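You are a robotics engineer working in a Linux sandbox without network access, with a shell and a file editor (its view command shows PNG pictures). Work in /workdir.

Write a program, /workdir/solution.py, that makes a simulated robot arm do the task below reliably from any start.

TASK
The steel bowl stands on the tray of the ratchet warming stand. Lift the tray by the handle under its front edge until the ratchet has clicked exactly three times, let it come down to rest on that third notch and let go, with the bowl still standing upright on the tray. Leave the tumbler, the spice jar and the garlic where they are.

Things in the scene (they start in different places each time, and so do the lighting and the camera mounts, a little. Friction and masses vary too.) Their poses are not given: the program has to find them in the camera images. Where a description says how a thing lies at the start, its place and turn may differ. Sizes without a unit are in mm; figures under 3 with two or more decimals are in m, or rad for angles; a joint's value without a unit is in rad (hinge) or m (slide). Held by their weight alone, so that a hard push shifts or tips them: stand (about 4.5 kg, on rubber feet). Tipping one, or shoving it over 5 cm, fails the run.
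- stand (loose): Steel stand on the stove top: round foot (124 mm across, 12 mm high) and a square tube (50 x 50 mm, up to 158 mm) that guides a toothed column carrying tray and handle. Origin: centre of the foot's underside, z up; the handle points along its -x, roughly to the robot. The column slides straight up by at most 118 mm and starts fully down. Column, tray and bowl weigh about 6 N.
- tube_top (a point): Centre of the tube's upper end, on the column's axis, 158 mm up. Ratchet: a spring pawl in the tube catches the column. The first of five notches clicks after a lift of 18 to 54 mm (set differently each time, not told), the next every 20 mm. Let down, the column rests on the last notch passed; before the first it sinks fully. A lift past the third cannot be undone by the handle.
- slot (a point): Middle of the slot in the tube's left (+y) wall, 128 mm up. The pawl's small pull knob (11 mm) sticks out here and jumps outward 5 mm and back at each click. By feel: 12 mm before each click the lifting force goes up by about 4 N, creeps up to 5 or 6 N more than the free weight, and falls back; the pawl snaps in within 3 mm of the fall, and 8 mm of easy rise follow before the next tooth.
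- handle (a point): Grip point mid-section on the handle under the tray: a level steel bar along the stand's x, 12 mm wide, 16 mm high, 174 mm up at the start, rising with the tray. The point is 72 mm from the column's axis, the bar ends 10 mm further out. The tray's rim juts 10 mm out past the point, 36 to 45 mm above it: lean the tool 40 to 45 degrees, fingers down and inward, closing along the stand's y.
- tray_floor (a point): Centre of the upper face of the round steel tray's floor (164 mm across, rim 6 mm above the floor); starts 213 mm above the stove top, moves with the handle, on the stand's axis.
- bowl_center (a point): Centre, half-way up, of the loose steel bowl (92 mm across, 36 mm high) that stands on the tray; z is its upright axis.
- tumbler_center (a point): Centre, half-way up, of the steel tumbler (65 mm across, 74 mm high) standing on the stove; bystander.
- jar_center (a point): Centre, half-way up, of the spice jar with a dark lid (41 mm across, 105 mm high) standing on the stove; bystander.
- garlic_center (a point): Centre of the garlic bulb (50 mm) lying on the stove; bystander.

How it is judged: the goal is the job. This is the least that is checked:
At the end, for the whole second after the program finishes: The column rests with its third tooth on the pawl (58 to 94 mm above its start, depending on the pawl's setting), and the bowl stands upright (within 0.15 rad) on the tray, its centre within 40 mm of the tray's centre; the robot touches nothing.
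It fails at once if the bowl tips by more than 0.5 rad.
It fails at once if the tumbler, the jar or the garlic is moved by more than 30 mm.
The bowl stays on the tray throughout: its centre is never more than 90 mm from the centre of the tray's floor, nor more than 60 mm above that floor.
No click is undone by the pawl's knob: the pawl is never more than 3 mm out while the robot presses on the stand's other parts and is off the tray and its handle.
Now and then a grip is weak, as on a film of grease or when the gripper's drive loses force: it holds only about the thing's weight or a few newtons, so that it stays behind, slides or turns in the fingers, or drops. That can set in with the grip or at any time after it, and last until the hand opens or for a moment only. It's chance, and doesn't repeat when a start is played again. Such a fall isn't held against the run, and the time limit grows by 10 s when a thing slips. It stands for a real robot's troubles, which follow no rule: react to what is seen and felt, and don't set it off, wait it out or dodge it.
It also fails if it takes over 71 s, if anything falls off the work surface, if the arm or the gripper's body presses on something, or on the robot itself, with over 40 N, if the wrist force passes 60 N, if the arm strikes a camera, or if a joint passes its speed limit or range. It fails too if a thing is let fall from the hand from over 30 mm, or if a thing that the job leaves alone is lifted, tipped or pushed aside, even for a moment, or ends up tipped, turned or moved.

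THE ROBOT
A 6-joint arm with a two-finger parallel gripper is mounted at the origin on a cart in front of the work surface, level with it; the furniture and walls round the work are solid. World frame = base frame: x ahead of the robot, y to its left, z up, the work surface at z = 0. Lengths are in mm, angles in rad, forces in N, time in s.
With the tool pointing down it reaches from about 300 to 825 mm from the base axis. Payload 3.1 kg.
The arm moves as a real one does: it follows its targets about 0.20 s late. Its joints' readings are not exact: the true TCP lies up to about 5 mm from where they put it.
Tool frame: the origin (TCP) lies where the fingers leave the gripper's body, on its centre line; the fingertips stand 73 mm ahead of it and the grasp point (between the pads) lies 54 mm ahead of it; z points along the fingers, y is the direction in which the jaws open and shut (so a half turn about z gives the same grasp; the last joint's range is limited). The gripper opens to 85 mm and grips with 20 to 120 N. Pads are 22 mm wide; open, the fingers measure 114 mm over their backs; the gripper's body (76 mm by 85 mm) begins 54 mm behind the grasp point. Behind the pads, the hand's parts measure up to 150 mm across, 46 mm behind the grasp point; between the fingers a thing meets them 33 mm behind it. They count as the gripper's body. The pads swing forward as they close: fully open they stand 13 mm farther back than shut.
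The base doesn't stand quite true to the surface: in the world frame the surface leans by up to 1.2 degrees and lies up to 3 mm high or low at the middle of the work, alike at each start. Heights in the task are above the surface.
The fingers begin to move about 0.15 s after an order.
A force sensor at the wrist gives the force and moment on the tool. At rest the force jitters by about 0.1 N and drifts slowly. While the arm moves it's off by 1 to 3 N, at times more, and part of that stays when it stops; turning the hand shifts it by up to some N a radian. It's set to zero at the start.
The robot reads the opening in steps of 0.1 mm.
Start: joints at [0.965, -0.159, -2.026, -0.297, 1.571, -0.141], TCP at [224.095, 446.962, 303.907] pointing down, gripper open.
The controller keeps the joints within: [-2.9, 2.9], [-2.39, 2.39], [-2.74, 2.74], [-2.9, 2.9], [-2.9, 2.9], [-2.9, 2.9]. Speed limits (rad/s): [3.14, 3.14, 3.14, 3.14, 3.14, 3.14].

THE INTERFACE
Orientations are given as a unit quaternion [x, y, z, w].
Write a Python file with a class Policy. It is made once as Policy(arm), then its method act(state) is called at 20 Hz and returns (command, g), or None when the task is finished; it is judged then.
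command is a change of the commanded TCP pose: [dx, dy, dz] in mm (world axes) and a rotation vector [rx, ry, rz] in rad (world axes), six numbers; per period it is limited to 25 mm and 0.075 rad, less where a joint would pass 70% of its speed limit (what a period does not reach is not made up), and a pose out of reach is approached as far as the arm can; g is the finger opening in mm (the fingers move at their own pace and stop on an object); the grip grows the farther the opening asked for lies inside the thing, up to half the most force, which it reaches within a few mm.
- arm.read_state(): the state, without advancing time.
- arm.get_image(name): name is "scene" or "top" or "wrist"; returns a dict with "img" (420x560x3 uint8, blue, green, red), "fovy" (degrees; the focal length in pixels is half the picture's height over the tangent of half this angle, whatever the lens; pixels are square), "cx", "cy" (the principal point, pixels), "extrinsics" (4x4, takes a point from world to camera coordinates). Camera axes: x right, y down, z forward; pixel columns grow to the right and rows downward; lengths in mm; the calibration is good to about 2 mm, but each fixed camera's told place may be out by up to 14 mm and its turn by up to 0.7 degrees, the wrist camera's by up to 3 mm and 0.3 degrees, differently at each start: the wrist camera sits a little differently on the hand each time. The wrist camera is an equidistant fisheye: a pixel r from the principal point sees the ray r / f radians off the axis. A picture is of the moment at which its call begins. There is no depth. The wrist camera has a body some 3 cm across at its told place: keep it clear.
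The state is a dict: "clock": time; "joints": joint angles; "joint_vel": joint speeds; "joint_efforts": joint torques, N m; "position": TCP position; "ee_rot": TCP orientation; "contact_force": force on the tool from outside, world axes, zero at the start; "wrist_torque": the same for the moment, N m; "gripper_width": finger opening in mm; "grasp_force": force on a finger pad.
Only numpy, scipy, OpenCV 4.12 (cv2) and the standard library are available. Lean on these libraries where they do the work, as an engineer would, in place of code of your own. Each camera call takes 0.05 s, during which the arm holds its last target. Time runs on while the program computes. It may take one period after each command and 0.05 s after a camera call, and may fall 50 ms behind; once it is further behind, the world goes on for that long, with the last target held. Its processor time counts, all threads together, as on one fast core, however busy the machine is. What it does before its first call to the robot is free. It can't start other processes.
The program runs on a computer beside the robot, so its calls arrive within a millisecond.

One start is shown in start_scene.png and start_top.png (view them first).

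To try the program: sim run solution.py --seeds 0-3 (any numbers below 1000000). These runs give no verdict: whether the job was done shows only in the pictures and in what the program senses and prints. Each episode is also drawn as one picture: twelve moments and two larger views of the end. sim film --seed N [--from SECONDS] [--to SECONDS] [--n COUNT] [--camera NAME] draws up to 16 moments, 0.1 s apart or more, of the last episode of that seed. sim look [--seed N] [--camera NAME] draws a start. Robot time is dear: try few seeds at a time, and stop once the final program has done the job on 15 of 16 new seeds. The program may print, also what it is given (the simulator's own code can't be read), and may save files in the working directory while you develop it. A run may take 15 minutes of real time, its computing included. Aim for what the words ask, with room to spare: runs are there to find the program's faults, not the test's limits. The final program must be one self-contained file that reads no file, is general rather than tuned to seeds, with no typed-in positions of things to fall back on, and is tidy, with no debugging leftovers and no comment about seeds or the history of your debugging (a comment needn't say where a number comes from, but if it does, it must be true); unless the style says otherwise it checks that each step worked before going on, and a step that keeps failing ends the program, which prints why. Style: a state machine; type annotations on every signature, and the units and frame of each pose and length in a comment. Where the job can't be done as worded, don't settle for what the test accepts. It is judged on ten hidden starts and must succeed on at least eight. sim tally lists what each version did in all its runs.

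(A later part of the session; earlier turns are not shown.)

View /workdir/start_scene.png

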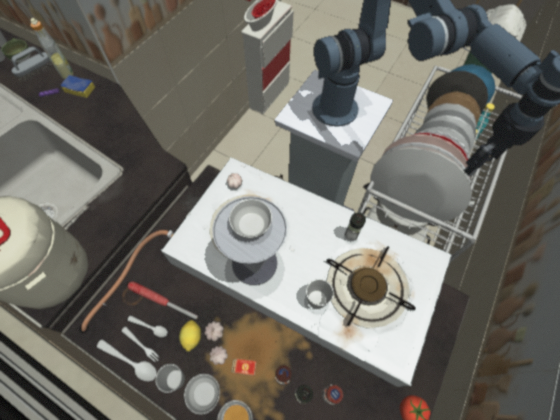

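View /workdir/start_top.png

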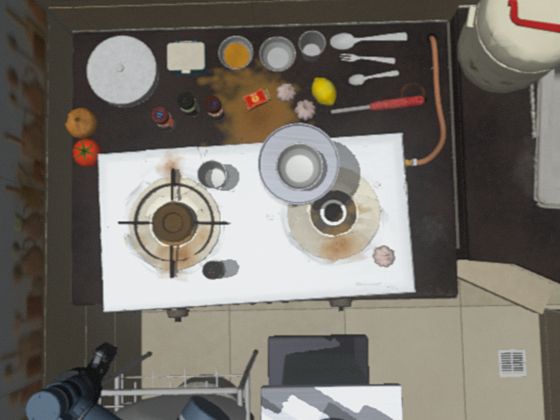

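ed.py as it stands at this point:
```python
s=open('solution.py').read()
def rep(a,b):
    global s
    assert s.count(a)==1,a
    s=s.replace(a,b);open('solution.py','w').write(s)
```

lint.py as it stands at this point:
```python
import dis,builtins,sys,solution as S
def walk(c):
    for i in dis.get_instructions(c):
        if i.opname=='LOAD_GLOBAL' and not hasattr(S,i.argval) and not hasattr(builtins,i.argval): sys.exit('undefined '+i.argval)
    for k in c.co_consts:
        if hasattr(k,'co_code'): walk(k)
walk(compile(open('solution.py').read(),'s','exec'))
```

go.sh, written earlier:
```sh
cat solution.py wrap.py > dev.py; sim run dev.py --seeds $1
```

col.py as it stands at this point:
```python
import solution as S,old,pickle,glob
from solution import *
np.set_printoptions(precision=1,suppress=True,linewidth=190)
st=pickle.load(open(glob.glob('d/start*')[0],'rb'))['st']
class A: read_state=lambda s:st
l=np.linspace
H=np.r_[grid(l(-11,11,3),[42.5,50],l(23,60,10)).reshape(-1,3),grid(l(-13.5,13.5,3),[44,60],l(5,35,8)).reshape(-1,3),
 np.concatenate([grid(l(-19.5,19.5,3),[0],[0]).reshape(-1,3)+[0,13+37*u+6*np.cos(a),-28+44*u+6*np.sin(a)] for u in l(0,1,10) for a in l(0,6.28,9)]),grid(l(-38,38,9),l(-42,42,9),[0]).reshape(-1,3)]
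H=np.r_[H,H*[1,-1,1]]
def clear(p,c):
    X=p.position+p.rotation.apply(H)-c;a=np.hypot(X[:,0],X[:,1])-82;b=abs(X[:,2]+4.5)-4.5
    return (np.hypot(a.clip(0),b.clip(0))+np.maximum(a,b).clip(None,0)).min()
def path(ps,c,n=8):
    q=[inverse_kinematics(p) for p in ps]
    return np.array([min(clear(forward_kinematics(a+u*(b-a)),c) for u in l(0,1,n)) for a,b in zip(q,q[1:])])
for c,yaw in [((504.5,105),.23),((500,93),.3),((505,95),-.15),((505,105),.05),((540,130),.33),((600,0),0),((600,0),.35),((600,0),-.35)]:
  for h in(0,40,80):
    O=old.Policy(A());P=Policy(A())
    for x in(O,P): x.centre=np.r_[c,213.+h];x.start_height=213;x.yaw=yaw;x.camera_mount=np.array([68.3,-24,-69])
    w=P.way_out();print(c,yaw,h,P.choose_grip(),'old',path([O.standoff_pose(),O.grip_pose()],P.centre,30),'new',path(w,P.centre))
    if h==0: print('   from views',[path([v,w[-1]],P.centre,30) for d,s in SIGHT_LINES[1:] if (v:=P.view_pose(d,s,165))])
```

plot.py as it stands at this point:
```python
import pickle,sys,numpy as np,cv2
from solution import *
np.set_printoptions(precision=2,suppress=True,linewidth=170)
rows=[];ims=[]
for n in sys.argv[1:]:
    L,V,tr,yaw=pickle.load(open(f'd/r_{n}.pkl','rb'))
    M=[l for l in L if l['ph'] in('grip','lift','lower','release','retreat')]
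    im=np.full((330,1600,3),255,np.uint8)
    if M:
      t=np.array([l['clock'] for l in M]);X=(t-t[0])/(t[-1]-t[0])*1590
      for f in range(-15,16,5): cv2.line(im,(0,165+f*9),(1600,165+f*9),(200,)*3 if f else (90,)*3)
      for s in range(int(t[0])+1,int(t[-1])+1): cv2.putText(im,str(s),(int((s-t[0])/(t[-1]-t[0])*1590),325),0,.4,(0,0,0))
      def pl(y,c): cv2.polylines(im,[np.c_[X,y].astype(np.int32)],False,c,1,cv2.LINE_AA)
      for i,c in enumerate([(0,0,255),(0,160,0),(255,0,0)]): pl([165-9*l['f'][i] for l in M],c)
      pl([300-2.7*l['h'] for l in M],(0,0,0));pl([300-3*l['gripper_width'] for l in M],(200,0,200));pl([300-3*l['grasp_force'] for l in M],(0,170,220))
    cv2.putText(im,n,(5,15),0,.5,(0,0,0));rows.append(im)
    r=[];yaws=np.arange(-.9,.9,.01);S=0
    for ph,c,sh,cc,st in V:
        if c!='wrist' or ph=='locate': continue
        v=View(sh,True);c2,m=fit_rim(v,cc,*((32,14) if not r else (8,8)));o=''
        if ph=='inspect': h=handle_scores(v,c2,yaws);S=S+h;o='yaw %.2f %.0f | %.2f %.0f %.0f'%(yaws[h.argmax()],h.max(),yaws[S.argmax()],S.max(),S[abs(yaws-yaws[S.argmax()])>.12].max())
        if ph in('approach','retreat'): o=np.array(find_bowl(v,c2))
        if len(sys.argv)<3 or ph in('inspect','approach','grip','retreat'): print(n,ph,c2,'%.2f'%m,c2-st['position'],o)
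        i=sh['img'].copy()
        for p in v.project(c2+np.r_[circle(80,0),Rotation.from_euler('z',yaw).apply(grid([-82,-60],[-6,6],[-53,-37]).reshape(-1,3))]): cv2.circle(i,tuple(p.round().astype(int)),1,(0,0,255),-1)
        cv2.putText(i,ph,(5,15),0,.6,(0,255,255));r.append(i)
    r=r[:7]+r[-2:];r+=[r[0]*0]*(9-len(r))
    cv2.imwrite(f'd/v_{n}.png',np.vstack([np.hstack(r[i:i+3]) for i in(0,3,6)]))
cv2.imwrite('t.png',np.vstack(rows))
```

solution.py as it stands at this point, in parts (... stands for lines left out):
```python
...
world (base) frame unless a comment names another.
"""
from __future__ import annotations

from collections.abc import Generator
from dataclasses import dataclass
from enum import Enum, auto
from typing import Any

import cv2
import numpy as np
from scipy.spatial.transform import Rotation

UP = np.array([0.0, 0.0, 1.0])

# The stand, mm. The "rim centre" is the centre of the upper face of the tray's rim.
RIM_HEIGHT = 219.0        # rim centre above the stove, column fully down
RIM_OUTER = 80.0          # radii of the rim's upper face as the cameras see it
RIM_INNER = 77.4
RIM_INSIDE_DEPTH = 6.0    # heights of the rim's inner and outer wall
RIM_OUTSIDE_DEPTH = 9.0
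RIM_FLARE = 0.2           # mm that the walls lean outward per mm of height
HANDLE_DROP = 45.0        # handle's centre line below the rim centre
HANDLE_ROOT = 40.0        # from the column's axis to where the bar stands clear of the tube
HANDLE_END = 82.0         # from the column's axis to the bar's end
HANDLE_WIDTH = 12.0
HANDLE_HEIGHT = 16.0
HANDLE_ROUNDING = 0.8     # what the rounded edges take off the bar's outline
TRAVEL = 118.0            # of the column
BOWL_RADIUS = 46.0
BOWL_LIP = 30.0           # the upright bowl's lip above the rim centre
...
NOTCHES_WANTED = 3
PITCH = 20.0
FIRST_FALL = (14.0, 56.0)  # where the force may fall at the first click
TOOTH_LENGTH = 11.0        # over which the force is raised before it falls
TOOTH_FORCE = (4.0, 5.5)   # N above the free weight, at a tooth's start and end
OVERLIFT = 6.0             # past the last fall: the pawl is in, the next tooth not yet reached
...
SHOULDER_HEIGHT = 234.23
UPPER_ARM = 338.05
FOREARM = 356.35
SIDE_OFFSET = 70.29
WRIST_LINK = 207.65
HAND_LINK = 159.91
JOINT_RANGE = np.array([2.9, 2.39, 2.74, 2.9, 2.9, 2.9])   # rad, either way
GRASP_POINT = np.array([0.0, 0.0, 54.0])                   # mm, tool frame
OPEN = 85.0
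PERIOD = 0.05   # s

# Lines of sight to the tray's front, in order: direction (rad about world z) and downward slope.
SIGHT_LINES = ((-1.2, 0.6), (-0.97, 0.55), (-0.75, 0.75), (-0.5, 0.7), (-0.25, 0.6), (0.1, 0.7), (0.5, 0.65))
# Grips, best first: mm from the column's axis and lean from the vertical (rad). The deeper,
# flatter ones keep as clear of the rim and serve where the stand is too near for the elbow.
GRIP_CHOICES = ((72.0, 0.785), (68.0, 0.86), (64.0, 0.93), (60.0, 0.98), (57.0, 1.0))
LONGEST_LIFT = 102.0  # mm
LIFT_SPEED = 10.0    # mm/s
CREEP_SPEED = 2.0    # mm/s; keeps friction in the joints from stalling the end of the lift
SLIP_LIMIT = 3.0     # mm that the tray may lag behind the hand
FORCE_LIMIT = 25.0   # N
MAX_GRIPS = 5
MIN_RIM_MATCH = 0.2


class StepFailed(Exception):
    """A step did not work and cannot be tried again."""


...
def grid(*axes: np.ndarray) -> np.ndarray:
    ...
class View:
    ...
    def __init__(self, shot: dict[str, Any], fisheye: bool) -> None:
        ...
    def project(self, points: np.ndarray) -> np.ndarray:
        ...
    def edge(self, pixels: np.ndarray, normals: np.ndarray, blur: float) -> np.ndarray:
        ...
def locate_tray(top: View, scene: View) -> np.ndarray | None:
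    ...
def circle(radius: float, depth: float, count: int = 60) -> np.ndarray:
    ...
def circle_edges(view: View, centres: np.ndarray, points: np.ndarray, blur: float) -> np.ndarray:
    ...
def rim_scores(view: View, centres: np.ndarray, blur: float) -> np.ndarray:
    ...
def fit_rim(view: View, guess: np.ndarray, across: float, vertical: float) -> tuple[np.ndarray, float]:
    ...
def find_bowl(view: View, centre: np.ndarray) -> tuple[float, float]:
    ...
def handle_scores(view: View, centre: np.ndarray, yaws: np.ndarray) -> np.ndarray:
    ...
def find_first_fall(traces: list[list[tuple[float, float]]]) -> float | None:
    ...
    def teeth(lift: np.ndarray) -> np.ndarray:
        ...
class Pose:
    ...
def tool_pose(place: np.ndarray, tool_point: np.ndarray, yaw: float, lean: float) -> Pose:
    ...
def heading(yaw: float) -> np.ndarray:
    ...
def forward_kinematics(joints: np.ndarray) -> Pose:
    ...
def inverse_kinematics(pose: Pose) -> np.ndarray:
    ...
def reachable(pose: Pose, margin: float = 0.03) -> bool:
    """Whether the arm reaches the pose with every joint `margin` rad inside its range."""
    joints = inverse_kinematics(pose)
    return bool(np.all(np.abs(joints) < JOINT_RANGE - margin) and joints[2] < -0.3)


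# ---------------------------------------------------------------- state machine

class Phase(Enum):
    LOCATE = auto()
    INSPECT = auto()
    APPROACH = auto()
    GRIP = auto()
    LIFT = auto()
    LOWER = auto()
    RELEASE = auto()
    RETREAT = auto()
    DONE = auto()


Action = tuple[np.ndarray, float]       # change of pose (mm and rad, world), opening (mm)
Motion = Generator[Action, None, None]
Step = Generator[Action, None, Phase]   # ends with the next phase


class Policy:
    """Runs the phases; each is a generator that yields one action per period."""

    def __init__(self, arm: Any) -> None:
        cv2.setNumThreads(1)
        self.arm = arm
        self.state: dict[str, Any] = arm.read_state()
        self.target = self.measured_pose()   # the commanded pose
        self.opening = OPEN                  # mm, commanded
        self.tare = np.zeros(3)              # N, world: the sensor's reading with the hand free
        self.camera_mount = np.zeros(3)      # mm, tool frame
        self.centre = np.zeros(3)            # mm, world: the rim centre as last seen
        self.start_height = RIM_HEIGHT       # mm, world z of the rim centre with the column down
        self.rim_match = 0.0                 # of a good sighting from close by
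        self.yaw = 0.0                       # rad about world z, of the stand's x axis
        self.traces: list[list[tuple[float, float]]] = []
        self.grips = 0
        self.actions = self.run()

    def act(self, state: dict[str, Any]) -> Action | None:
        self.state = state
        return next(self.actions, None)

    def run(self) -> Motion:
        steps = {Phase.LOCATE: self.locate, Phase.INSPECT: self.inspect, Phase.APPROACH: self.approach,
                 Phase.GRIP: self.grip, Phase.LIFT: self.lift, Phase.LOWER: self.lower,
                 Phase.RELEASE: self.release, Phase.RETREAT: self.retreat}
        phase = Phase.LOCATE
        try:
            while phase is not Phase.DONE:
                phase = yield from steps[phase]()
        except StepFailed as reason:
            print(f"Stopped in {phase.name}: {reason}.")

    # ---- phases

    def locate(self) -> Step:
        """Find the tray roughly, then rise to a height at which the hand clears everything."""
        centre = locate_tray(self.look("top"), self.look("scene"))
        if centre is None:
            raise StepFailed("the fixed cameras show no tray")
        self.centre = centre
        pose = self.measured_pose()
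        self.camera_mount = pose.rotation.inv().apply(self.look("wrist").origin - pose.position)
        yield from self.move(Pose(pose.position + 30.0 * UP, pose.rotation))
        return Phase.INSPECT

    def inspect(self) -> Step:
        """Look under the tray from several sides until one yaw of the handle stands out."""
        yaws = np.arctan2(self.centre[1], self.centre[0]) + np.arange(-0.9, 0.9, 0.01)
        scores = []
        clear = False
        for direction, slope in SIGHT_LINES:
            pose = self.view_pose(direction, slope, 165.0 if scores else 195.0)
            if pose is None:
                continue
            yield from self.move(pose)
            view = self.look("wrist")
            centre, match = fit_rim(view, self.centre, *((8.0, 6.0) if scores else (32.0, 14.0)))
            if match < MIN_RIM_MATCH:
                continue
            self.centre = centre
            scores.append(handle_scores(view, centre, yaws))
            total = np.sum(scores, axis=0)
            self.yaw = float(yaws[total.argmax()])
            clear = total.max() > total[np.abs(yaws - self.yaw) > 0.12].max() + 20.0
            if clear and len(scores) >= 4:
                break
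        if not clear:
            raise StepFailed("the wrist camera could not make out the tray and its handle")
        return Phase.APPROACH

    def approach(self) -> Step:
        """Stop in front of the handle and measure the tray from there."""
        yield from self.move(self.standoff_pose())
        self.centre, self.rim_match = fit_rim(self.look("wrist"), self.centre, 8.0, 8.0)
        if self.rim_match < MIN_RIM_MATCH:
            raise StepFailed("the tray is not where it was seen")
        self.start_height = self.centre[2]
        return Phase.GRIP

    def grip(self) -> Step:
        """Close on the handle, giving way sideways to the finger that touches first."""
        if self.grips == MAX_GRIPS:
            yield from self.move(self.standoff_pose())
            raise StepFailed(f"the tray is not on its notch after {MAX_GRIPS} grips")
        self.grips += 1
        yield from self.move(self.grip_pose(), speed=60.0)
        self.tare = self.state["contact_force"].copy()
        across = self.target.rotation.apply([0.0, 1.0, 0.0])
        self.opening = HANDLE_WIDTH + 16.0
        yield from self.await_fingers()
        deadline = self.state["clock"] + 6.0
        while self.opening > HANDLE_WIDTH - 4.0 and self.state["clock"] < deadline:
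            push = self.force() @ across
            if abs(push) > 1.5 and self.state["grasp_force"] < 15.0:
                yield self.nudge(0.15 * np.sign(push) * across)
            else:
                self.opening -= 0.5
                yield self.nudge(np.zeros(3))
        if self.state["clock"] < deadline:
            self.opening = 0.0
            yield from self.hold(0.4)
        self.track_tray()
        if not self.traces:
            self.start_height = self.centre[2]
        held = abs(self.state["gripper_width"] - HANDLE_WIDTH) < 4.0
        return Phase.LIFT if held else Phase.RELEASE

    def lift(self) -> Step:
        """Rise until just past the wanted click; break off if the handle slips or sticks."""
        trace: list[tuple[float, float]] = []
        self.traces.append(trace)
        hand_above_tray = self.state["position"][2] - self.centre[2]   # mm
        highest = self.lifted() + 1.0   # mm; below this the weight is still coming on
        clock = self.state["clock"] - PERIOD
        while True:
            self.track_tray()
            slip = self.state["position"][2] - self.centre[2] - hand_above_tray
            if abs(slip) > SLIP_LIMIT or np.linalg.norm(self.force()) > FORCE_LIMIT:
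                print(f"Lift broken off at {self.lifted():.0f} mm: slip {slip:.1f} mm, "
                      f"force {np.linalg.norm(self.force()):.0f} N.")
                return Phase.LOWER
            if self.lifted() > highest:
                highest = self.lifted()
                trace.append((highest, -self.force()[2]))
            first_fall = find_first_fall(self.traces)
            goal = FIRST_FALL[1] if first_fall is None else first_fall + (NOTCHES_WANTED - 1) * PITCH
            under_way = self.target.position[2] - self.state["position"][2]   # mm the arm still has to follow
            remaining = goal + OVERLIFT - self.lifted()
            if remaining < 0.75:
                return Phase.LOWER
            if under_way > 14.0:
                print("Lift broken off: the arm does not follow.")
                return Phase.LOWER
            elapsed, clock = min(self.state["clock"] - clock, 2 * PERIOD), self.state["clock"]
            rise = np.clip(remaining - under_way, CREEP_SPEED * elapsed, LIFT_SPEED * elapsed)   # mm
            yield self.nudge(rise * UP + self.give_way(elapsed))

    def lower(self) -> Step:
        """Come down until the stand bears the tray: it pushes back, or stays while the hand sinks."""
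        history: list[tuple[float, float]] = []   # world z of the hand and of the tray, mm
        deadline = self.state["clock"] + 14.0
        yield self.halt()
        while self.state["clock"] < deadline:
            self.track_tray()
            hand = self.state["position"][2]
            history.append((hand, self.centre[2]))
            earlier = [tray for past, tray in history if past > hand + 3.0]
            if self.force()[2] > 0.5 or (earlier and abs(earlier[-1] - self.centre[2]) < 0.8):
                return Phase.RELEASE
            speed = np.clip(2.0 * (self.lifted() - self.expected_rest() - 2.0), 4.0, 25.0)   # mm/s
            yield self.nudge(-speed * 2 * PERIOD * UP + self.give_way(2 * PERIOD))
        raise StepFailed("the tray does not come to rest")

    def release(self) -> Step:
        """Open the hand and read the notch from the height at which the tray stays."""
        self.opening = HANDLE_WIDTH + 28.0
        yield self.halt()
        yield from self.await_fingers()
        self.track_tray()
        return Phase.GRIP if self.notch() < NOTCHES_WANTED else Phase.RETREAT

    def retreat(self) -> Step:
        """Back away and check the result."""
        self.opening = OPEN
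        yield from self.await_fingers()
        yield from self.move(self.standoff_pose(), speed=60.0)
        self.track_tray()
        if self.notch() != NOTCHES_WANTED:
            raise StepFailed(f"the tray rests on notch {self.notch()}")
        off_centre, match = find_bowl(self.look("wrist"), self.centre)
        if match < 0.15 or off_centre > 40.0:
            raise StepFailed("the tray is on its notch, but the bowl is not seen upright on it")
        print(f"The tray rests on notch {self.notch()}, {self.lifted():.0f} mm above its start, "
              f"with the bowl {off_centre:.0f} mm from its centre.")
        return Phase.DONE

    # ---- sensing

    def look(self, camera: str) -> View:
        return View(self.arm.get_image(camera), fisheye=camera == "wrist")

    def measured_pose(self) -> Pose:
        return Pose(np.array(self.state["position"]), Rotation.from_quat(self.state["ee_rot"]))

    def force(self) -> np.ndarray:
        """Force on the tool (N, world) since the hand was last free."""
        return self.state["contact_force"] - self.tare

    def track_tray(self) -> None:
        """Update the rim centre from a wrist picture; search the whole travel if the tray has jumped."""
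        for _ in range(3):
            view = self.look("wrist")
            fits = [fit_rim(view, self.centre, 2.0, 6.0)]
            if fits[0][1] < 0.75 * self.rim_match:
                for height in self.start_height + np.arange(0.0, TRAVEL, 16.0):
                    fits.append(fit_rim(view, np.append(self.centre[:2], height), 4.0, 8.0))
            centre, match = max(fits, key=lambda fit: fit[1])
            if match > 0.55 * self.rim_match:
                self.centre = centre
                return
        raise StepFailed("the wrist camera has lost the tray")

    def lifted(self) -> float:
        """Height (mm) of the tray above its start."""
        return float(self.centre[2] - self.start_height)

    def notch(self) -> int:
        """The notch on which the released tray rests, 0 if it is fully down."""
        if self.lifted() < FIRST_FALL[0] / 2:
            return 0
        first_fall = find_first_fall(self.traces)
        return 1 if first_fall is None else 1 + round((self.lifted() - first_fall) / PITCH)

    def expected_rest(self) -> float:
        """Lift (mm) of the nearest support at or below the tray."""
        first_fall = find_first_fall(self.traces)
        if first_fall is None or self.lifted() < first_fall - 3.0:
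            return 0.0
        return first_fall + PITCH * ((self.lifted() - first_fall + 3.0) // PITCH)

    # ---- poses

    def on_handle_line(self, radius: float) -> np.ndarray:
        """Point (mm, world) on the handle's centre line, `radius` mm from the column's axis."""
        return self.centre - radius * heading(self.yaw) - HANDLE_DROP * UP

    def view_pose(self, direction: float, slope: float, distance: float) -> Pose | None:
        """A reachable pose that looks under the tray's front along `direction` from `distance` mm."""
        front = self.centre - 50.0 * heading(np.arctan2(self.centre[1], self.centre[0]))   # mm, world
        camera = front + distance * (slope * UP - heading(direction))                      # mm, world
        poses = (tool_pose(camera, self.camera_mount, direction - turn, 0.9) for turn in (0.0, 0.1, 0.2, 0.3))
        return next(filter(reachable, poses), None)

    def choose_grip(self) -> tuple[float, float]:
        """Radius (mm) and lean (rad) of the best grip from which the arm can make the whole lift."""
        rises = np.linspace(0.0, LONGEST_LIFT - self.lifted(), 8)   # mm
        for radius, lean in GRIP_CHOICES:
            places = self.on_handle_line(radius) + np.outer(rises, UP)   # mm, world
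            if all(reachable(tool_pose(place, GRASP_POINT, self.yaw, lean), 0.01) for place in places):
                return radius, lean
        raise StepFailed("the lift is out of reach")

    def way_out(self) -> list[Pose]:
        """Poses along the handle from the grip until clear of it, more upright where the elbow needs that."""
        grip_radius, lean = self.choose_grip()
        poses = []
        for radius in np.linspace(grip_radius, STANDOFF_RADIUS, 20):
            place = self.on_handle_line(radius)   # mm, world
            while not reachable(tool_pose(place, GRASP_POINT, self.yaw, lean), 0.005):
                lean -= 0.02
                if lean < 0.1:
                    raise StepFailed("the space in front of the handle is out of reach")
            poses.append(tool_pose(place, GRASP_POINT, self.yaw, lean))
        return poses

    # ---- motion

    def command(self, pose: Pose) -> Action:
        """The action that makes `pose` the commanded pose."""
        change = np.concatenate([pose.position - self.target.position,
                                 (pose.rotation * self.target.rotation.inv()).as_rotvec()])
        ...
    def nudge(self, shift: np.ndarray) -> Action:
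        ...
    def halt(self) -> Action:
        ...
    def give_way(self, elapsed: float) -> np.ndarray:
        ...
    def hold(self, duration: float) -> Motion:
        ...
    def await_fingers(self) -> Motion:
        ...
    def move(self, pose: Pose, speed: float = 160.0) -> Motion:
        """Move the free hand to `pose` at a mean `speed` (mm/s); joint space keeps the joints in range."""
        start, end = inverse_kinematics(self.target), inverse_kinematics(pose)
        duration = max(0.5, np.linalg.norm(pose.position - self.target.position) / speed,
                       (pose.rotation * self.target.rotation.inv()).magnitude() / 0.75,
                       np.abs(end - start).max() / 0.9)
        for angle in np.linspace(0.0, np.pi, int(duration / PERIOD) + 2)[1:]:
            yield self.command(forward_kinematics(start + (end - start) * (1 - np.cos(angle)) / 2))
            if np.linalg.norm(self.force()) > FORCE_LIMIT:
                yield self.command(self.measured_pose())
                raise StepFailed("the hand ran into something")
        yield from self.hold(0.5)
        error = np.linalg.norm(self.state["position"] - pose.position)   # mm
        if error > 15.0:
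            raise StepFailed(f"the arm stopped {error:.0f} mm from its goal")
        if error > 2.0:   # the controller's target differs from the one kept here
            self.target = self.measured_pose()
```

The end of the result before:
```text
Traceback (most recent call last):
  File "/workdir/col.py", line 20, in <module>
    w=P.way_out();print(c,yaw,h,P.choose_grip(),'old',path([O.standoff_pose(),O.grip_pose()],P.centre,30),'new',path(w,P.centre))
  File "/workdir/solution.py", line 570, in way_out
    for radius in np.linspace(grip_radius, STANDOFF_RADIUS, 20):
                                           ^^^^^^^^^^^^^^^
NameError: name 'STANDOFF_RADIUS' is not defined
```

```bash
cd /workdir; sed -i "s/^LONGEST_LIFT = .*/STANDOFF_RADIUS = 110.0  # mm from the column's axis\n&/" solution.py; python3 col.py
```

```text
(504.5, 105) 0.23 0 (64.0, 0.93) old [-4.5] new [ 9.6 11.7 13.9 15.7 17.1 18.4 19.9 21.5 23.2 25.  26.9 28.8 30.1 31.5  0.4 19.7 20.3 20.4 21.4]
   from views [array([9.7]), array([18.6])]
(504.5, 105) 0.23 40 (64.0, 0.93) old [-4.4] new [ 9.6 11.7 13.9 15.7 17.1 18.4  2.1 12.6 14.  15.4 17.6 19.  20.4 21.1 22.  22.2 23.3 23.7 25. ]
(504.5, 105) 0.23 80 (64.0, 0.93) old [-3.7] new [ 9.6  6.   8.1  8.8 10.3 11.7 13.8 15.3 16.7 18.9 20.4 22.5 23.1 24.2 24.7 26.1 26.7 28.2 29.9]
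(500, 93) 0.3 0 (57.0, 1.0) old [-4.5] new [ 5.9  8.2 10.6 13.1 15.5 16.6 18.  19.6 21.  22.9 25.  27.1 28.7 -3.7 18.1 18.9 19.2 19.8 20. ]
   from views [array([8.2]), array([15.9])]
(500, 93) 0.3 40 (57.0, 1.0) old [-4.5] new [ 5.9  8.2 10.6 13.1 15.5 17.  18.4 20.  -4.5 11.9 14.3 16.1 18.6 19.4 21.1 21.4 22.4 22.9 24.4]
(500, 93) 0.3 80 (57.0, 1.0) old [-4.5] new [ 5.9  8.2 -1.9  4.1  5.8  7.6  9.3 11.1 13.5 15.3 17.1 19.5 21.3 22.9 23.4 24.8 25.6 27.3 29.2]
(505, 95) -0.15 0 (72.0, 0.785) old [-0.2] new [12.  13.7 15.5 16.9 18.2 19.5 20.8 22.3 23.8 25.3 26.9 28.5 18.7 21.8 22.6 22.7 22.9 23.9 24.1]
   from views [array([21.]), array([25.3])]
(505, 95) -0.15 40 (72.0, 0.785) old [5.] new [12.  13.7 15.5 16.9 18.2 19.5 19.7 20.5 21.2 22.3 23.1 23.3 24.3 24.6 25.7 26.  27.2 27.6 29. ]
(505, 95) -0.15 80 (72.0, 0.785) old [10.5] new [12.  13.7 15.5 16.9 18.2 19.5 20.8 22.3 23.4 24.1 25.3 26.9 28.  28.6 30.  30.5 32.  32.5 34. ]
(505, 105) 0.05 0 (68.0, 0.86) old [-4.5] new [10.9 12.8 14.8 16.3 17.6 18.9 20.4 21.9 23.5 25.2 26.9 28.7 30.5 31.9  9.  20.2 20.9 21.  21.9]
   from views [array([14.]), array([21.8])]
(505, 105) 0.05 40 (68.0, 0.86) old [-2.] new [10.9 12.8 14.8 16.3 17.6 10.  13.9 15.1 16.4 18.3 19.6 20.3 21.7 21.9 22.7 22.9 24.  24.3 25.6]
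(505, 105) 0.05 80 (72.0, 0.785) old [8.1] new [12.  13.  14.1 15.2 16.3 17.4 18.5 19.6 21.2 22.3 23.6 23.9 25.  25.3 26.5 27.8 28.2 29.5 30. ]
(540, 130) 0.33 0 (72.0, 0.785) old [6.9] new [12.  13.7 15.5 16.9 18.2 19.5 20.8 22.3 23.8 25.3 26.9 28.5 30.1 31.8 33.5 34.8 36.2 37.6 38.9]
   from views [array([9.5]), array([16.4]), array([31.5])]
(540, 130) 0.33 40 (72.0, 0.785) old [10.3] new [12.  13.7 15.5 16.9 18.2 19.5 20.8 22.3 23.8 25.3 26.9 28.5 30.1 31.8 33.5 34.8 36.  36.1 36.1]
(540, 130) 0.33 80 (72.0, 0.785) old [12.] new [12.  13.7 15.5 16.9 18.2 19.5 20.8 22.3 23.8 25.3 26.9 28.5 30.1 31.8 33.5 34.8 36.2 37.5 38.8]
(600, 0) 0 0 (72.0, 0.785) old [12.] new [12.  13.7 15.5 16.9 18.2 19.5 20.8 22.3 23.8 25.3 26.9 28.5 30.1 31.8 33.5 34.8 36.2 37.6 38.9]
   from views [array([28.3]), array([40.2]), array([40.2]), array([40.2]), array([40.2])]
(600, 0) 0 40 (72.0, 0.785) old [12.] new [12.  13.7 15.5 16.9 18.2 19.5 20.8 22.3 23.8 25.3 26.9 28.5 30.1 31.8 33.5 34.8 36.2 37.6 38.9]
(600, 0) 0 80 (72.0, 0.785) old [12.] new [12.  13.7 15.5 16.9 18.2 19.5 20.8 22.3 23.8 25.3 26.9 28.5 30.1 31.8 33.5 34.8 36.2 37.6 38.9]
(600, 0) 0.35 0 (72.0, 0.785) old [12.] new [12.  13.7 15.5 16.9 18.2 19.5 20.8 22.3 23.8 25.3 26.9 28.5 30.1 31.8 33.5 34.8 36.2 37.6 38.9]
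   from views [array([17.1]), array([27.3]), array([37.5]), array([40.2]), array([40.2])]
(600, 0) 0.35 40 (72.0, 0.785) old [12.] new [12.  13.7 15.5 16.9 18.2 19.5 20.8 22.3 23.8 25.3 26.9 28.5 30.1 31.8 33.5 34.8 36.2 37.6 38.9]
(600, 0) 0.35 80 (72.0, 0.785) old [12.] new [12.  13.7 15.5 16.9 18.2 19.5 20.8 22.3 23.8 25.3 26.9 28.5 30.1 31.8 33.5 34.8 36.2 37.6 38.9]
(600, 0) -0.35 0 (72.0, 0.785) old [12.] new [12.  13.7 15.5 16.9 18.2 19.5 20.8 22.3 23.8 25.3 26.9 28.5 30.1 31.8 33.5 34.8 36.2 37.6 38.9]
   from views [array([40.2]), array([40.]), array([40.2]), array([40.2]), array([27.])]
(600, 0) -0.35 40 (72.0, 0.785) old [12.] new [12.  13.7 15.5 16.9 18.2 19.5 20.8 22.3 23.8 25.3 26.9 28.5 30.1 31.8 33.5 34.8 36.2 37.6 38.9]
(600, 0) -0.35 80 (72.0, 0.785) old [12.] new [12.  13.7 15.5 16.9 18.2 19.5 20.8 22.3 23.8 25.3 26.9 28.5 30.1 31.8 33.5 34.8 36.2 37.6 38.9]
```

```bash
cd /workdir; python3 - <<'E'
import ed
from ed import rep
s=ed.s
a=s.index('        grip_radius, lean = self.choose_grip()');b=s.index('    # ---- motion')
rep(s[a:b],'''        grip_radius, grip_lean = self.choose_grip()
        leans = list(np.arange(grip_lean, 0.1, -0.02))   # the most upright last
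        poses = []
        for radius in np.linspace(STANDOFF_RADIUS, grip_radius, 20):
            place = self.on_handle_line(radius)   # mm, world
            while len(leans) > 1 and reachable(tool_pose(place, GRASP_POINT, self.yaw, leans[-2]), 0.003):
                leans.pop()
            poses.append(tool_pose(place, GRASP_POINT, self.yaw, leans[-1]))
        if not reachable(poses[0], 0.003):
            raise StepFailed("the space in front of the handle is out of reach")
        return poses

''')
rep('''    def way_out(self) -> list[Pose]:
        """Poses along the handle from the grip until clear of it, more upright where the elbow needs that."""''','''    def way_in(self) -> list[Pose]:
        """Poses along the handle's line up to the grip, leaning as far as the elbow allows at each."""''')
rep('''        yield from self.move(self.standoff_pose())
        self.centre, self.rim''','''        yield from self.move(self.way_in()[:1])
        self.centre, self.rim''')
rep('''        """Stop in front of the handle and measure the tray from there."""''','''        """Stop in front of the handle, measure the tray from there and put the fingers round the bar."""''')
rep('''        self.start_height = self.centre[2]
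        return Phase.GRIP''','''        self.start_height = self.centre[2]
        yield from self.move(self.way_in()[1:], CLOSE_SPEED)
        return Phase.GRIP''')
rep('''        if self.grips == MAX_GRIPS:
            yield from self.move(self.standoff_pose())
            raise StepFailed(f"the tray is not on its notch after {MAX_GRIPS} grips")
        self.grips += 1
        yield from self.move(self.grip_pose(), speed=60.0)
''','''        self.grips += 1
''')
rep('''        return Phase.GRIP if self.notch() < NOTCHES_WANTED else Phase.RETREAT
''','''        if self.notch() >= NOTCHES_WANTED or self.grips == MAX_GRIPS:
            return Phase.RETREAT
        yield from self.move(self.way_in()[-1:], CLOSE_SPEED)
        return Phase.GRIP
''')
rep('"""Open the hand and read the notch from the height at which the tray stays."""','"""Open the hand, read the notch from the tray\'s height, and line up again if it is too low."""')
rep("self.move(self.standoff_pose(), speed=60.0)","self.move(self.way_in()[::-1], CLOSE_SPEED)")
rep('''f"the tray rests on notch {self.notch()}")''','''f"the tray rests on notch {self.notch()} after {self.grips} grips")''')
rep("self.move(Pose(pose.position + 30.0 * UP, pose.rotation))","self.move([Pose(pose.position + 30.0 * UP, pose.rotation)])")
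rep("self.move(pose)","self.move([pose])")
rep("LIFT_SPEED = 10.0 ","CLOSE_SPEED = 60.0   # mm/s, of the free hand next to the stand\nLIFT_SPEED = 10.0 ")
s=ed.s
a=s.index('    def move(');b=s.index('            if np.linalg.norm(self.force()) > FORCE_LIMIT:\n                yield')
rep(s[a:b],'''    def move(self, path: list[Pose], speed: float = 160.0) -> Motion:
        """Move the free hand along `path` at a mean `speed` (mm/s), in joint space to stay in range."""
        poses = [self.target, *path]
        joints = [inverse_kinematics(pose) for pose in poses]
        times = [0.0]
        for (before, after), turn in zip(pairwise(poses), np.diff(joints, axis=0)):
            times.append(times[-1] + max(1e-3, np.linalg.norm(after.position - before.position) / speed,
                                         (after.rotation * before.rotation.inv()).magnitude() / 0.75,
                                         np.abs(turn).max() / 0.9))
        course = make_interp_spline(times, joints, k=1)
        for angle in np.linspace(0.0, np.pi, int(max(times[-1], 0.5) / PERIOD) + 2)[1:]:
            yield self.command(forward_kinematics(course(times[-1] * (1 - np.cos(angle)) / 2)))
''')
rep('''self.state["position"] - pose.position)   # mm''','''self.state["position"] - self.target.position)   # mm''')
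rep("from typing import Any","from itertools import pairwise\nfrom typing import Any")
rep("from scipy.spatial","from scipy.interpolate import make_interp_spline\nfrom scipy.spatial")
E
sed -i 's/P.way_out()/P.way_in()[::-1]/' col.py; python3 lint.py; python3 col.py | head -20; python3 -c "
exec(open('col.py').read().split('for c,yaw')[0])
import time
P=Policy(A());P.centre=np.array([504,105,213.]);P.yaw=.23;t=time.process_time();P.way_in();print(time.process_time()-t)"
```

```text
(504.5, 105) 0.23 0 (64.0, 0.93) old [-4.5] new [ 9.6 11.7 -0.3  5.9  6.3  7.7  9.1 10.5 11.9 13.4 14.8 17.  17.7 18.2 19.5 19.7 20.3 20.4 21.4]
   from views [array([9.7]), array([18.6])]
(504.5, 105) 0.23 40 (64.0, 0.93) old [-4.4] new [ 2.8  5.   5.4  6.9  7.6  9.  11.1 12.6 14.  15.4 17.6 19.  20.4 21.1 22.  22.2 23.3 23.7 25. ]
(504.5, 105) 0.23 80 (64.0, 0.93) old [-3.7] new [ 6.1  7.3  8.1  9.5 10.9 12.4 13.8 15.3 17.4 18.9 20.4 22.5 23.1 24.2 24.7 26.1 26.7 28.2 29.9]
(500, 93) 0.3 0 (57.0, 1.0) old [-4.5] new [ 5.9  8.2 -4.4  0.2  1.3  3.   4.7  6.4  8.1  9.8 11.5 14.  15.7 16.9 18.1 18.9 19.7 19.8 20. ]
   from views [array([8.2]), array([15.9])]
(500, 93) 0.3 40 (57.0, 1.0) old [-4.5] new [-4.1 -1.2 -0.1  1.5  3.2  4.9  6.6  8.4 10.1 12.5 14.3 16.1 18.6 19.4 21.1 21.4 22.4 22.9 24.4]
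(500, 93) 0.3 80 (57.0, 1.0) old [-4.5] new [ 0.   0.7  2.4  4.1  5.8  7.6  9.3 11.1 13.5 15.3 17.8 19.5 21.3 22.9 24.1 24.8 26.4 27.3 29.2]
(505, 95) -0.15 0 (72.0, 0.785) old [-0.2] new [12.  13.7 15.5 16.9 18.2 19.5 20.8 22.3 18.8 20.9 21.  21.5 21.8 22.5 22.6 22.7 23.7 23.9 25. ]
   from views [array([21.]), array([25.3])]
(505, 95) -0.15 40 (72.0, 0.785) old [5.] new [12.  13.7 15.5 16.9 18.2 19.5 20.2 20.8 21.5 22.3 23.6 23.9 24.3 24.6 25.7 26.  27.2 27.6 29. ]
(505, 95) -0.15 80 (72.0, 0.785) old [10.5] new [12.  13.7 15.5 16.9 18.2 19.5 20.8 22.3 23.4 24.5 25.7 26.9 28.  29.4 30.  30.5 32.  32.5 34. ]
(505, 105) 0.05 0 (68.0, 0.86) old [-4.5] new [10.9 12.8 14.8 16.3  8.1 11.9 12.5 13.1 14.3 16.3 17.5 18.3 18.7 20.  20.3 20.8 20.9 21.8 21.9]
   from views [array([14.4]), array([22.8])]
(505, 105) 0.05 40 (68.0, 0.86) old [-2.] new [10.9 12.8 10.3 11.4 12.  12.6 13.9 15.1 17.1 18.3 19.6 21.  21.7 21.9 22.7 22.9 24.  25.2 25.6]
(505, 105) 0.05 80 (72.0, 0.785) old [8.1] new [12.  13.7 14.1 15.2 16.3 17.4 18.5 20.1 21.2 22.6 23.6 24.6 25.  26.1 26.5 27.8 28.2 29.5 31. ]
(540, 130) 0.33 0 (72.0, 0.785) old [6.9] new [12.  13.7 15.5 16.9 18.2 19.5 20.8 22.3 23.8 25.3 26.9 28.5 30.1 31.8 33.5 34.8 36.2 37.6 37.8]
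   from views [array([8.5]), array([20.4]), array([32.1])]
(540, 130) 0.33 40 (72.0, 0.785) old [10.3] new [12.  13.7 15.5 16.9 18.2 19.5 20.8 22.3 23.8 25.3 26.9 28.5 30.1 31.8 33.5 34.8 36.  36.5 37.1]
(540, 130) 0.33 80 (72.0, 0.785) old [12.] new [12.  13.7 15.5 16.9 18.2 19.5 20.8 22.3 23.8 25.3 26.9 28.5 30.1 31.8 33.5 34.8 36.2 37.6 38.8]
0.006790097999999967
```

```bash
cd /workdir; python3 - <<'E'
from ed import rep
rep('''                leans.pop()
''','''                passed = tool_pose(place, GRASP_POINT, self.yaw, leans.pop())
                if poses:   # turn in small steps, so that the fingers stay clear of the rim
                    poses.append(passed)
''')
rep("(57.0, 1.0)","(58.0, 1.0)")
rep("        poses = []\n","        poses: list[Pose] = []\n")
E
sed -i "s/'new',path(w,P.centre)/'new',path(w,P.centre,3).min()/" col.py; python3 col.py | grep new | head -12
cat > inj.py <<'E'

_B2=Policy
class Policy(_B2):
    """Dev only: slacken the fingers to exercise the recovery."""
    weak=0
    def act(s,st):
        a=super().act(st)
        at={'87667':{1:56,2:86}}.get(s.id,{1:-5,2:12})
        if a is not None and s.ph=='lift' and s.lifted()>at.get(s.grips,999): s.weak=s.grips
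        if a is not None and s.weak==s.grips and s.ph in('lift','lower'): return a[0],12.0
        return a
E
(sh go.sh 11 inj.py; sh go.sh 102 inj.py) | tee out.txt; n=$(awk '/ log /{print $2}' out.txt); python3 plot.py $n >/dev/null
```

View /workdir/t.png

```text
(504.5, 105) 0.23 0 (64.0, 0.93) old [-4.5] new 4.133048775239089
(504.5, 105) 0.23 40 (64.0, 0.93) old [-4.4] new 3.2933617973328495
(504.5, 105) 0.23 80 (64.0, 0.93) old [-3.7] new 5.220532520143152
(500, 93) 0.3 0 (58.0, 1.0) old [-4.5] new -2.800451026112114
(500, 93) 0.3 40 (58.0, 1.0) old [-4.5] new -2.6922059707798667
(500, 93) 0.3 80 (58.0, 1.0) old [-4.5] new -0.7652993700635022
(505, 95) -0.15 0 (72.0, 0.785) old [-0.2] new 11.960202442682387
(505, 95) -0.15 40 (72.0, 0.785) old [5.] new 11.960202442682444
(505, 95) -0.15 80 (72.0, 0.785) old [10.5] new 11.960202442682558
(505, 105) 0.05 0 (68.0, 0.86) old [-4.5] new 9.995673854011542
(505, 105) 0.05 40 (68.0, 0.86) old [-2.] new 9.514122664239423
(505, 105) 0.05 80 (72.0, 0.785) old [8.1] new 11.960202442682487
seed 11: ran (39.18 s, 0.43 s of it while the program computed)
  peaks (forces smoothed over 0.04 s; joint_speed as a share of its limit): {'wrist_N': 19.35, 'joint_speed': 0.43}
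  printed:
      0.0 locate   [0. 0. 0.] yaw 0.00 lifted -219.0 w 85.4 gf 0 m 0.00 [0. 0. 0.] None
      1.2 inspect  [494. 103. 219.] yaw 0.00 lifted 0.0 w 85.0 gf 0 m 0.00 [ 0.01 -0.1  -0.04] None
      7.7 approach [504.   104.5  212.75] yaw 0.23 lifted -6.2 w 85.0 gf 0 m 0.00 [-3.08  4.31 -2.78] None
     13.1 grip     [504.5  105.   212.75] yaw 0.23 lifted 0.0 w 85.0 gf 0 m 0.25 [-3.78  0.45 -2.9 ] None
     16.2 lift     [505.75 104.5  213.5 ] yaw 0.23 lifted 0.0 w 11.2 gf 58 m 0.25 [-4.5   2.97  0.71] None
    Lift broken off at 59 mm: slip 3.5 mm, force 8 N.
     22.7 lower    [506.   105.   272.25] yaw 0.23 lifted 58.8 w 12.0 gf 4 m 0.25 [ 0.85  0.53 -7.68] 49.25
     24.0 release  [506.   105.25 263.75] yaw 0.23 lifted 50.2 w 12.0 gf 5 m 0.25 [-3.26 -0.55  2.24] 49.25
     25.5 grip     [505.75 104.75 263.75] yaw 0.23 lifted 50.2 w 40.0 gf 0 m 0.25 [-0.05 -0.25  0.06] 49.25
     28.2 lift     [505.75 104.25 263.75] yaw 0.23 lifted 50.2 w 11.2 gf 58 m 0.25 [-1.37  1.18  0.24] 49.25
     32.9 lower    [506.   103.75 308.25] yaw 0.23 lifted 94.8 w 12.1 gf 6 m 0.25 [ 1.21  1.   -6.56] 49.25
     34.3 release  [505.75 104.5  303.75] yaw 0.23 lifted 90.2 w 12.0 gf 5 m 0.25 [ 1.26 -0.74  2.87] 49.25
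     34.7 retreat  [506.  104.  303.5] yaw 0.23 lifted 90.0 w 39.3 gf 0 m 0.25 [ 0.04 -0.   -0.15] 49.25
    The tray rests on notch 3, 89 mm above its start, with the bowl 14 mm from its centre.
    log 87667
seed 11 drawn, picture: /workdir/pics/film_24_11.png
1 run
seed 102: ran (40.61 s, 0.46 s of it while the program computed)
  peaks (forces smoothed over 0.04 s; joint_speed as a share of its limit): {'wrist_N': 19.51, 'joint_speed': 0.41}
  printed:
      0.0 locate   [0. 0. 0.] yaw 0.00 lifted -219.0 w 85.4 gf 0 m 0.00 [0. 0. 0.] None
      1.2 inspect  [582.  88. 219.] yaw 0.00 lifted 0.0 w 85.0 gf 0 m 0.00 [ 0.16 -0.03 -0.09] None
      9.2 approach [577.   80.5 215. ] yaw -0.26 lifted -4.0 w 85.0 gf 0 m 0.00 [ 0.69  0.37 -0.03] None
     11.5 grip     [577.25  81.75 214.75] yaw -0.26 lifted 0.0 w 85.0 gf 0 m 0.40 [ 0.35  0.52 -0.07] None
     14.5 lift     [578.    81.75 214.75] yaw -0.26 lifted 0.0 w 10.9 gf 59 m 0.40 [-4.16 -0.89  2.28] None
    Lift broken off at 4 mm: slip 3.8 mm, force 5 N.
     15.5 lower    [577.75  81.75 218.25] yaw -0.26 lifted 3.5 w 12.0 gf 3 m 0.40 [ 1.14  0.31 -4.68] None
     16.4 release  [577.5  82.  215. ] yaw -0.26 lifted 0.2 w 12.0 gf 3 m 0.40 [1.79 1.58 1.46] None
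     17.9 grip     [577.75  82.   214.75] yaw -0.26 lifted 0.0 w 40.0 gf 0 m 0.40 [-0.07 -0.06 -0.01] None
     20.7 lift     [578.    81.75 214.75] yaw -0.26 lifted 0.0 w 11.0 gf 59 m 0.40 [-4.44 -1.35 -0.03] None
    Lift broken off at 10 mm: slip 7.1 mm, force 4 N.
     22.7 lower    [577.5   81.75 224.5 ] yaw -0.26 lifted 9.8 w 12.0 gf 2 m 0.40 [-0.26 -0.5  -4.14] None
     24.0 release  [577.75  82.   215.  ] yaw -0.26 lifted 0.2 w 12.0 gf 3 m 0.40 [-6.36 -1.28  0.82] None
     25.5 grip     [577.5  82.  215. ] yaw -0.26 lifted 0.2 w 40.0 gf 0 m 0.40 [-0.04  0.13  0.03] None
     28.2 lift     [577.75  82.   214.75] yaw -0.26 lifted 0.0 w 10.9 gf 59 m 0.40 [-4.82 -1.63  0.5 ] None
     35.5 lower    [576.75  82.   283.25] yaw -0.26 lifted 68.5 w 10.9 gf 60 m 0.40 [ 2.22 -1.86 -6.32] 23.0
     37.1 release  [577.25  81.75 278.25] yaw -0.26 lifted 63.5 w 10.9 gf 62 m 0.40 [-5.56 -0.74  1.22] 23.0
     37.5 retreat  [576.75  82.   278.  ] yaw -0.26 lifted 63.2 w 38.9 gf 0 m 0.40 [-0.12 -0.18 -0.13] 23.0
    The tray rests on notch 3, 63 mm above its start, with the bowl 5 mm from its centre.
    log 132300
seed 102 drawn, picture: /workdir/pics/film_25_102.png
1 run
```

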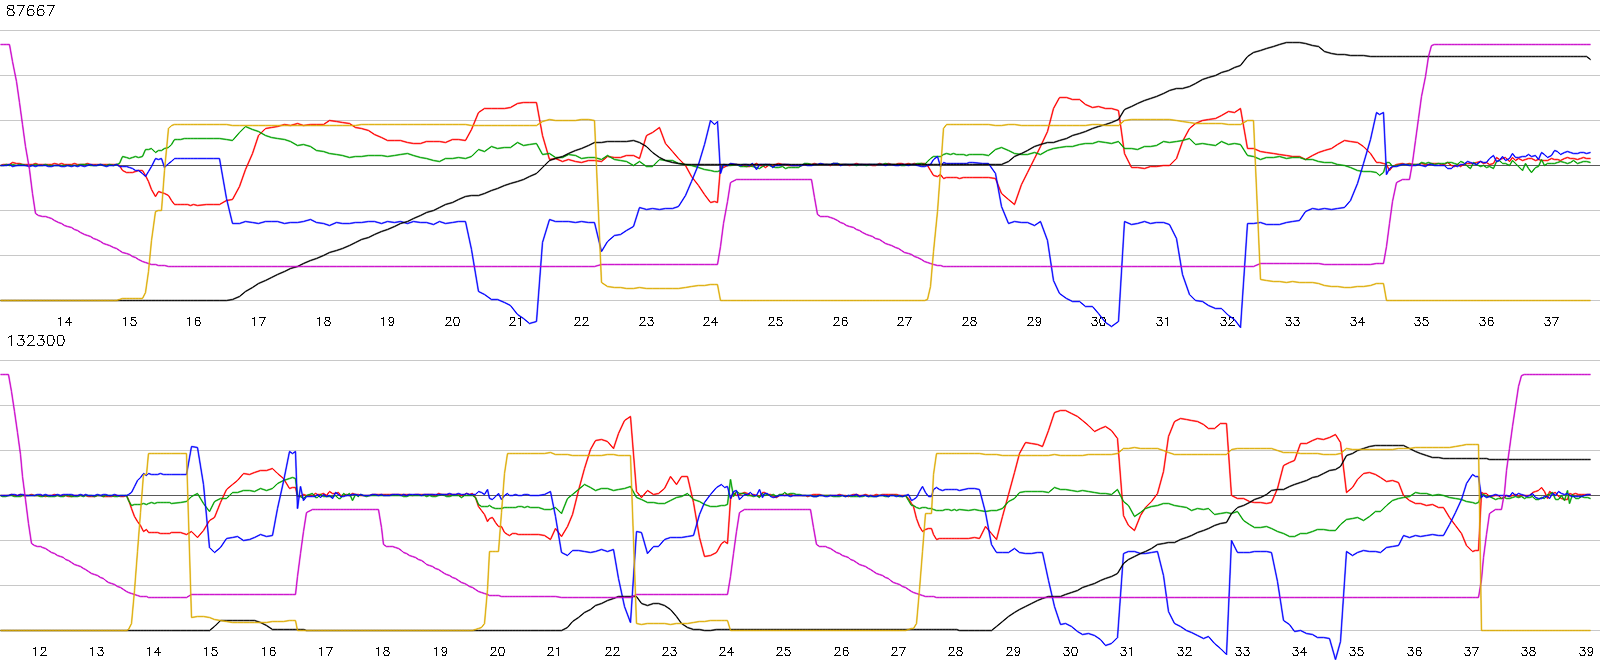

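```bash
cd /workdir; python3 - <<'E'
from ed import rep
rep("MIN_RIM_MATCH = 0.2","MIN_RIM_MATCH = 0.16")
rep('''        self.centre, self.rim_match = fit_rim(self.look("wrist"), self.centre, 8.0, 8.0)
        if self.rim_match < MIN_RIM_MATCH:''','''        self.centre, match = fit_rim(self.look("wrist"), self.centre, 4.0, 4.0)
        if match < MIN_RIM_MATCH:''')
rep('''        self.track_tray()
        if not self.traces:
            self.start_height = self.centre[2]
''','''        match = self.track_tray()
        if not self.traces:
            self.start_height, self.rim_match = self.centre[2], match
''')
rep("def track_tray(self) -> None:","def track_tray(self) -> float:")
rep('''"""Update the rim centre from a wrist picture; search the whole travel if the tray has jumped."""''','''"""Update the rim centre from a wrist picture and return its match."""''')
rep("0.75 * self.rim_match:","0.8 * self.rim_match:   # it may have dropped: search the whole travel")
rep('''match > 0.55 * self.rim_match:
                self.centre = centre
                return
''','''match > MIN_RIM_MATCH:
                self.centre = centre
                return match
''')
rep("# of a good sighting from close by","# of the rim as seen from the first grip")
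rep("            if match < MIN_RIM_MATCH:\n                continue","            if match < 1.5 * MIN_RIM_MATCH:   # from here the whole rim should show\n                continue")
E
python3 -c "
from solution import *
import pickle
np.set_printoptions(precision=2,suppress=True,linewidth=190)
for n in('87667','132300'):
  L,V,tr,yaw=pickle.load(open(f'd/r_{n}.pkl','rb'))
  print('approach max dF',np.abs(np.diff([l['f'] for l in L if l['ph']=='approach'],axis=0)).max())
  ph,c,sh,cc,st=[v for v in V if v[0]=='lift'][0];v=View(sh,True)
  print([(d,float((r:=fit_rim(v,cc+d*UP,2,6))[0][2]-cc[2]),round(r[1],2)) for d in(0,6,9,12,15,20,30,50)])
"
sed -i "s/{1:-5,2:12}/{1:36,2:68}/; s/12\.0/15.0/" inj.py; sh go.sh 100 inj.py | tee out.txt; n=$(awk '/ log /{print $2}' out.txt); python3 plot.py $n >/dev/null
```

View /workdir/t.png

```text
approach max dF 1.2886850575526447
[(0, 0.0, 0.34), (6, 0.0, 0.34), (9, 0.0, 0.34), (12, 7.0, 0.18), (15, 7.0, 0.18), (20, 17.75, 0.15), (30, 27.25, 0.12), (50, 45.75, 0.07)]
approach max dF 1.1410495770609839
[(0, 0.0, 0.39), (6, 0.0, 0.39), (9, 0.0, 0.39), (12, 5.0, 0.25), (15, 10.5, 0.19), (20, 10.75, 0.19), (30, 21.25, 0.07), (50, 43.5, 0.03)]
seed 100: ran (46.26 s, 0.51 s of it while the program computed)
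  peaks (forces smoothed over 0.04 s; joint_speed as a share of its limit): {'wrist_N': 20.35, 'joint_speed': 0.41}
  printed:
      0.0 locate   [0. 0. 0.] yaw 0.00 lifted -219.0 w 85.4 gf 0 m 0.00 [0. 0. 0.] None
      1.2 inspect  [622.  42. 219.] yaw 0.00 lifted 0.0 w 85.0 gf 0 m 0.00 [ 0.    0.22 -0.06] None
      8.9 approach [620.  50. 215.] yaw -0.32 lifted -4.0 w 85.0 gf 0 m 0.00 [-2.5   1.87 -1.66] None
     11.3 grip     [621.    50.   214.25] yaw -0.32 lifted 0.0 w 85.0 gf 0 m 0.00 [-2.64  1.68 -1.43] None
     14.3 lift     [621.5  50.  214.5] yaw -0.32 lifted 0.0 w 10.9 gf 59 m 0.46 [-5.03 -1.02  2.28] None
    Lift broken off at 23 mm: slip 16.8 mm, force 7 N.
     18.5 lower    [621.25  49.75 237.25] yaw -0.32 lifted 22.8 w 14.9 gf 2 m 0.46 [-1.75 -0.69 -7.07] None
     21.2 release  [621.    50.   214.75] yaw -0.32 lifted 0.2 w 14.9 gf 0 m 0.46 [ 0.12 -0.15 -0.01] None
     22.7 grip     [621.   50.  214.5] yaw -0.32 lifted 0.0 w 40.0 gf 0 m 0.46 [ 0.13 -0.22  0.16] None
     25.4 lift     [621.5  50.  214.5] yaw -0.32 lifted 0.0 w 10.9 gf 59 m 0.46 [-4.63 -0.83  1.01] None
    Lift broken off at 74 mm: slip 6.2 mm, force 1 N.
     33.1 lower    [621.25  49.5  288.  ] yaw -0.32 lifted 73.5 w 14.9 gf 0 m 0.46 [-0.34 -0.51  0.03] 52.25
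     34.1 release  [621.25  49.5  287.75] yaw -0.32 lifted 73.2 w 14.9 gf 0 m 0.46 [ 0.07 -0.11 -0.14] 52.25
     35.6 grip     [621.25  49.5  288.  ] yaw -0.32 lifted 73.5 w 40.0 gf 0 m 0.46 [-0.02  0.12 -0.03] 52.25
     38.2 lift     [621.5  49.5 288. ] yaw -0.32 lifted 73.5 w 10.9 gf 59 m 0.46 [-2.1  -0.29  0.22] 52.25
     41.0 lower    [621.75  49.25 312.5 ] yaw -0.32 lifted 98.0 w 10.8 gf 61 m 0.46 [-3.03 -0.44 -6.69] 52.5
     42.7 release  [620.5  49.5 308. ] yaw -0.32 lifted 93.5 w 10.8 gf 61 m 0.46 [ 5.15 -0.12  0.94] 52.5
     43.1 retreat  [621.25  49.25 307.75] yaw -0.32 lifted 93.2 w 38.7 gf 0 m 0.46 [-0.08  0.01 -0.06] 52.5
    The tray rests on notch 3, 93 mm above its start, with the bowl 14 mm from its centre.
    log 43773
seed 100 drawn, picture: /workdir/pics/film_26_100.png
1 run
```

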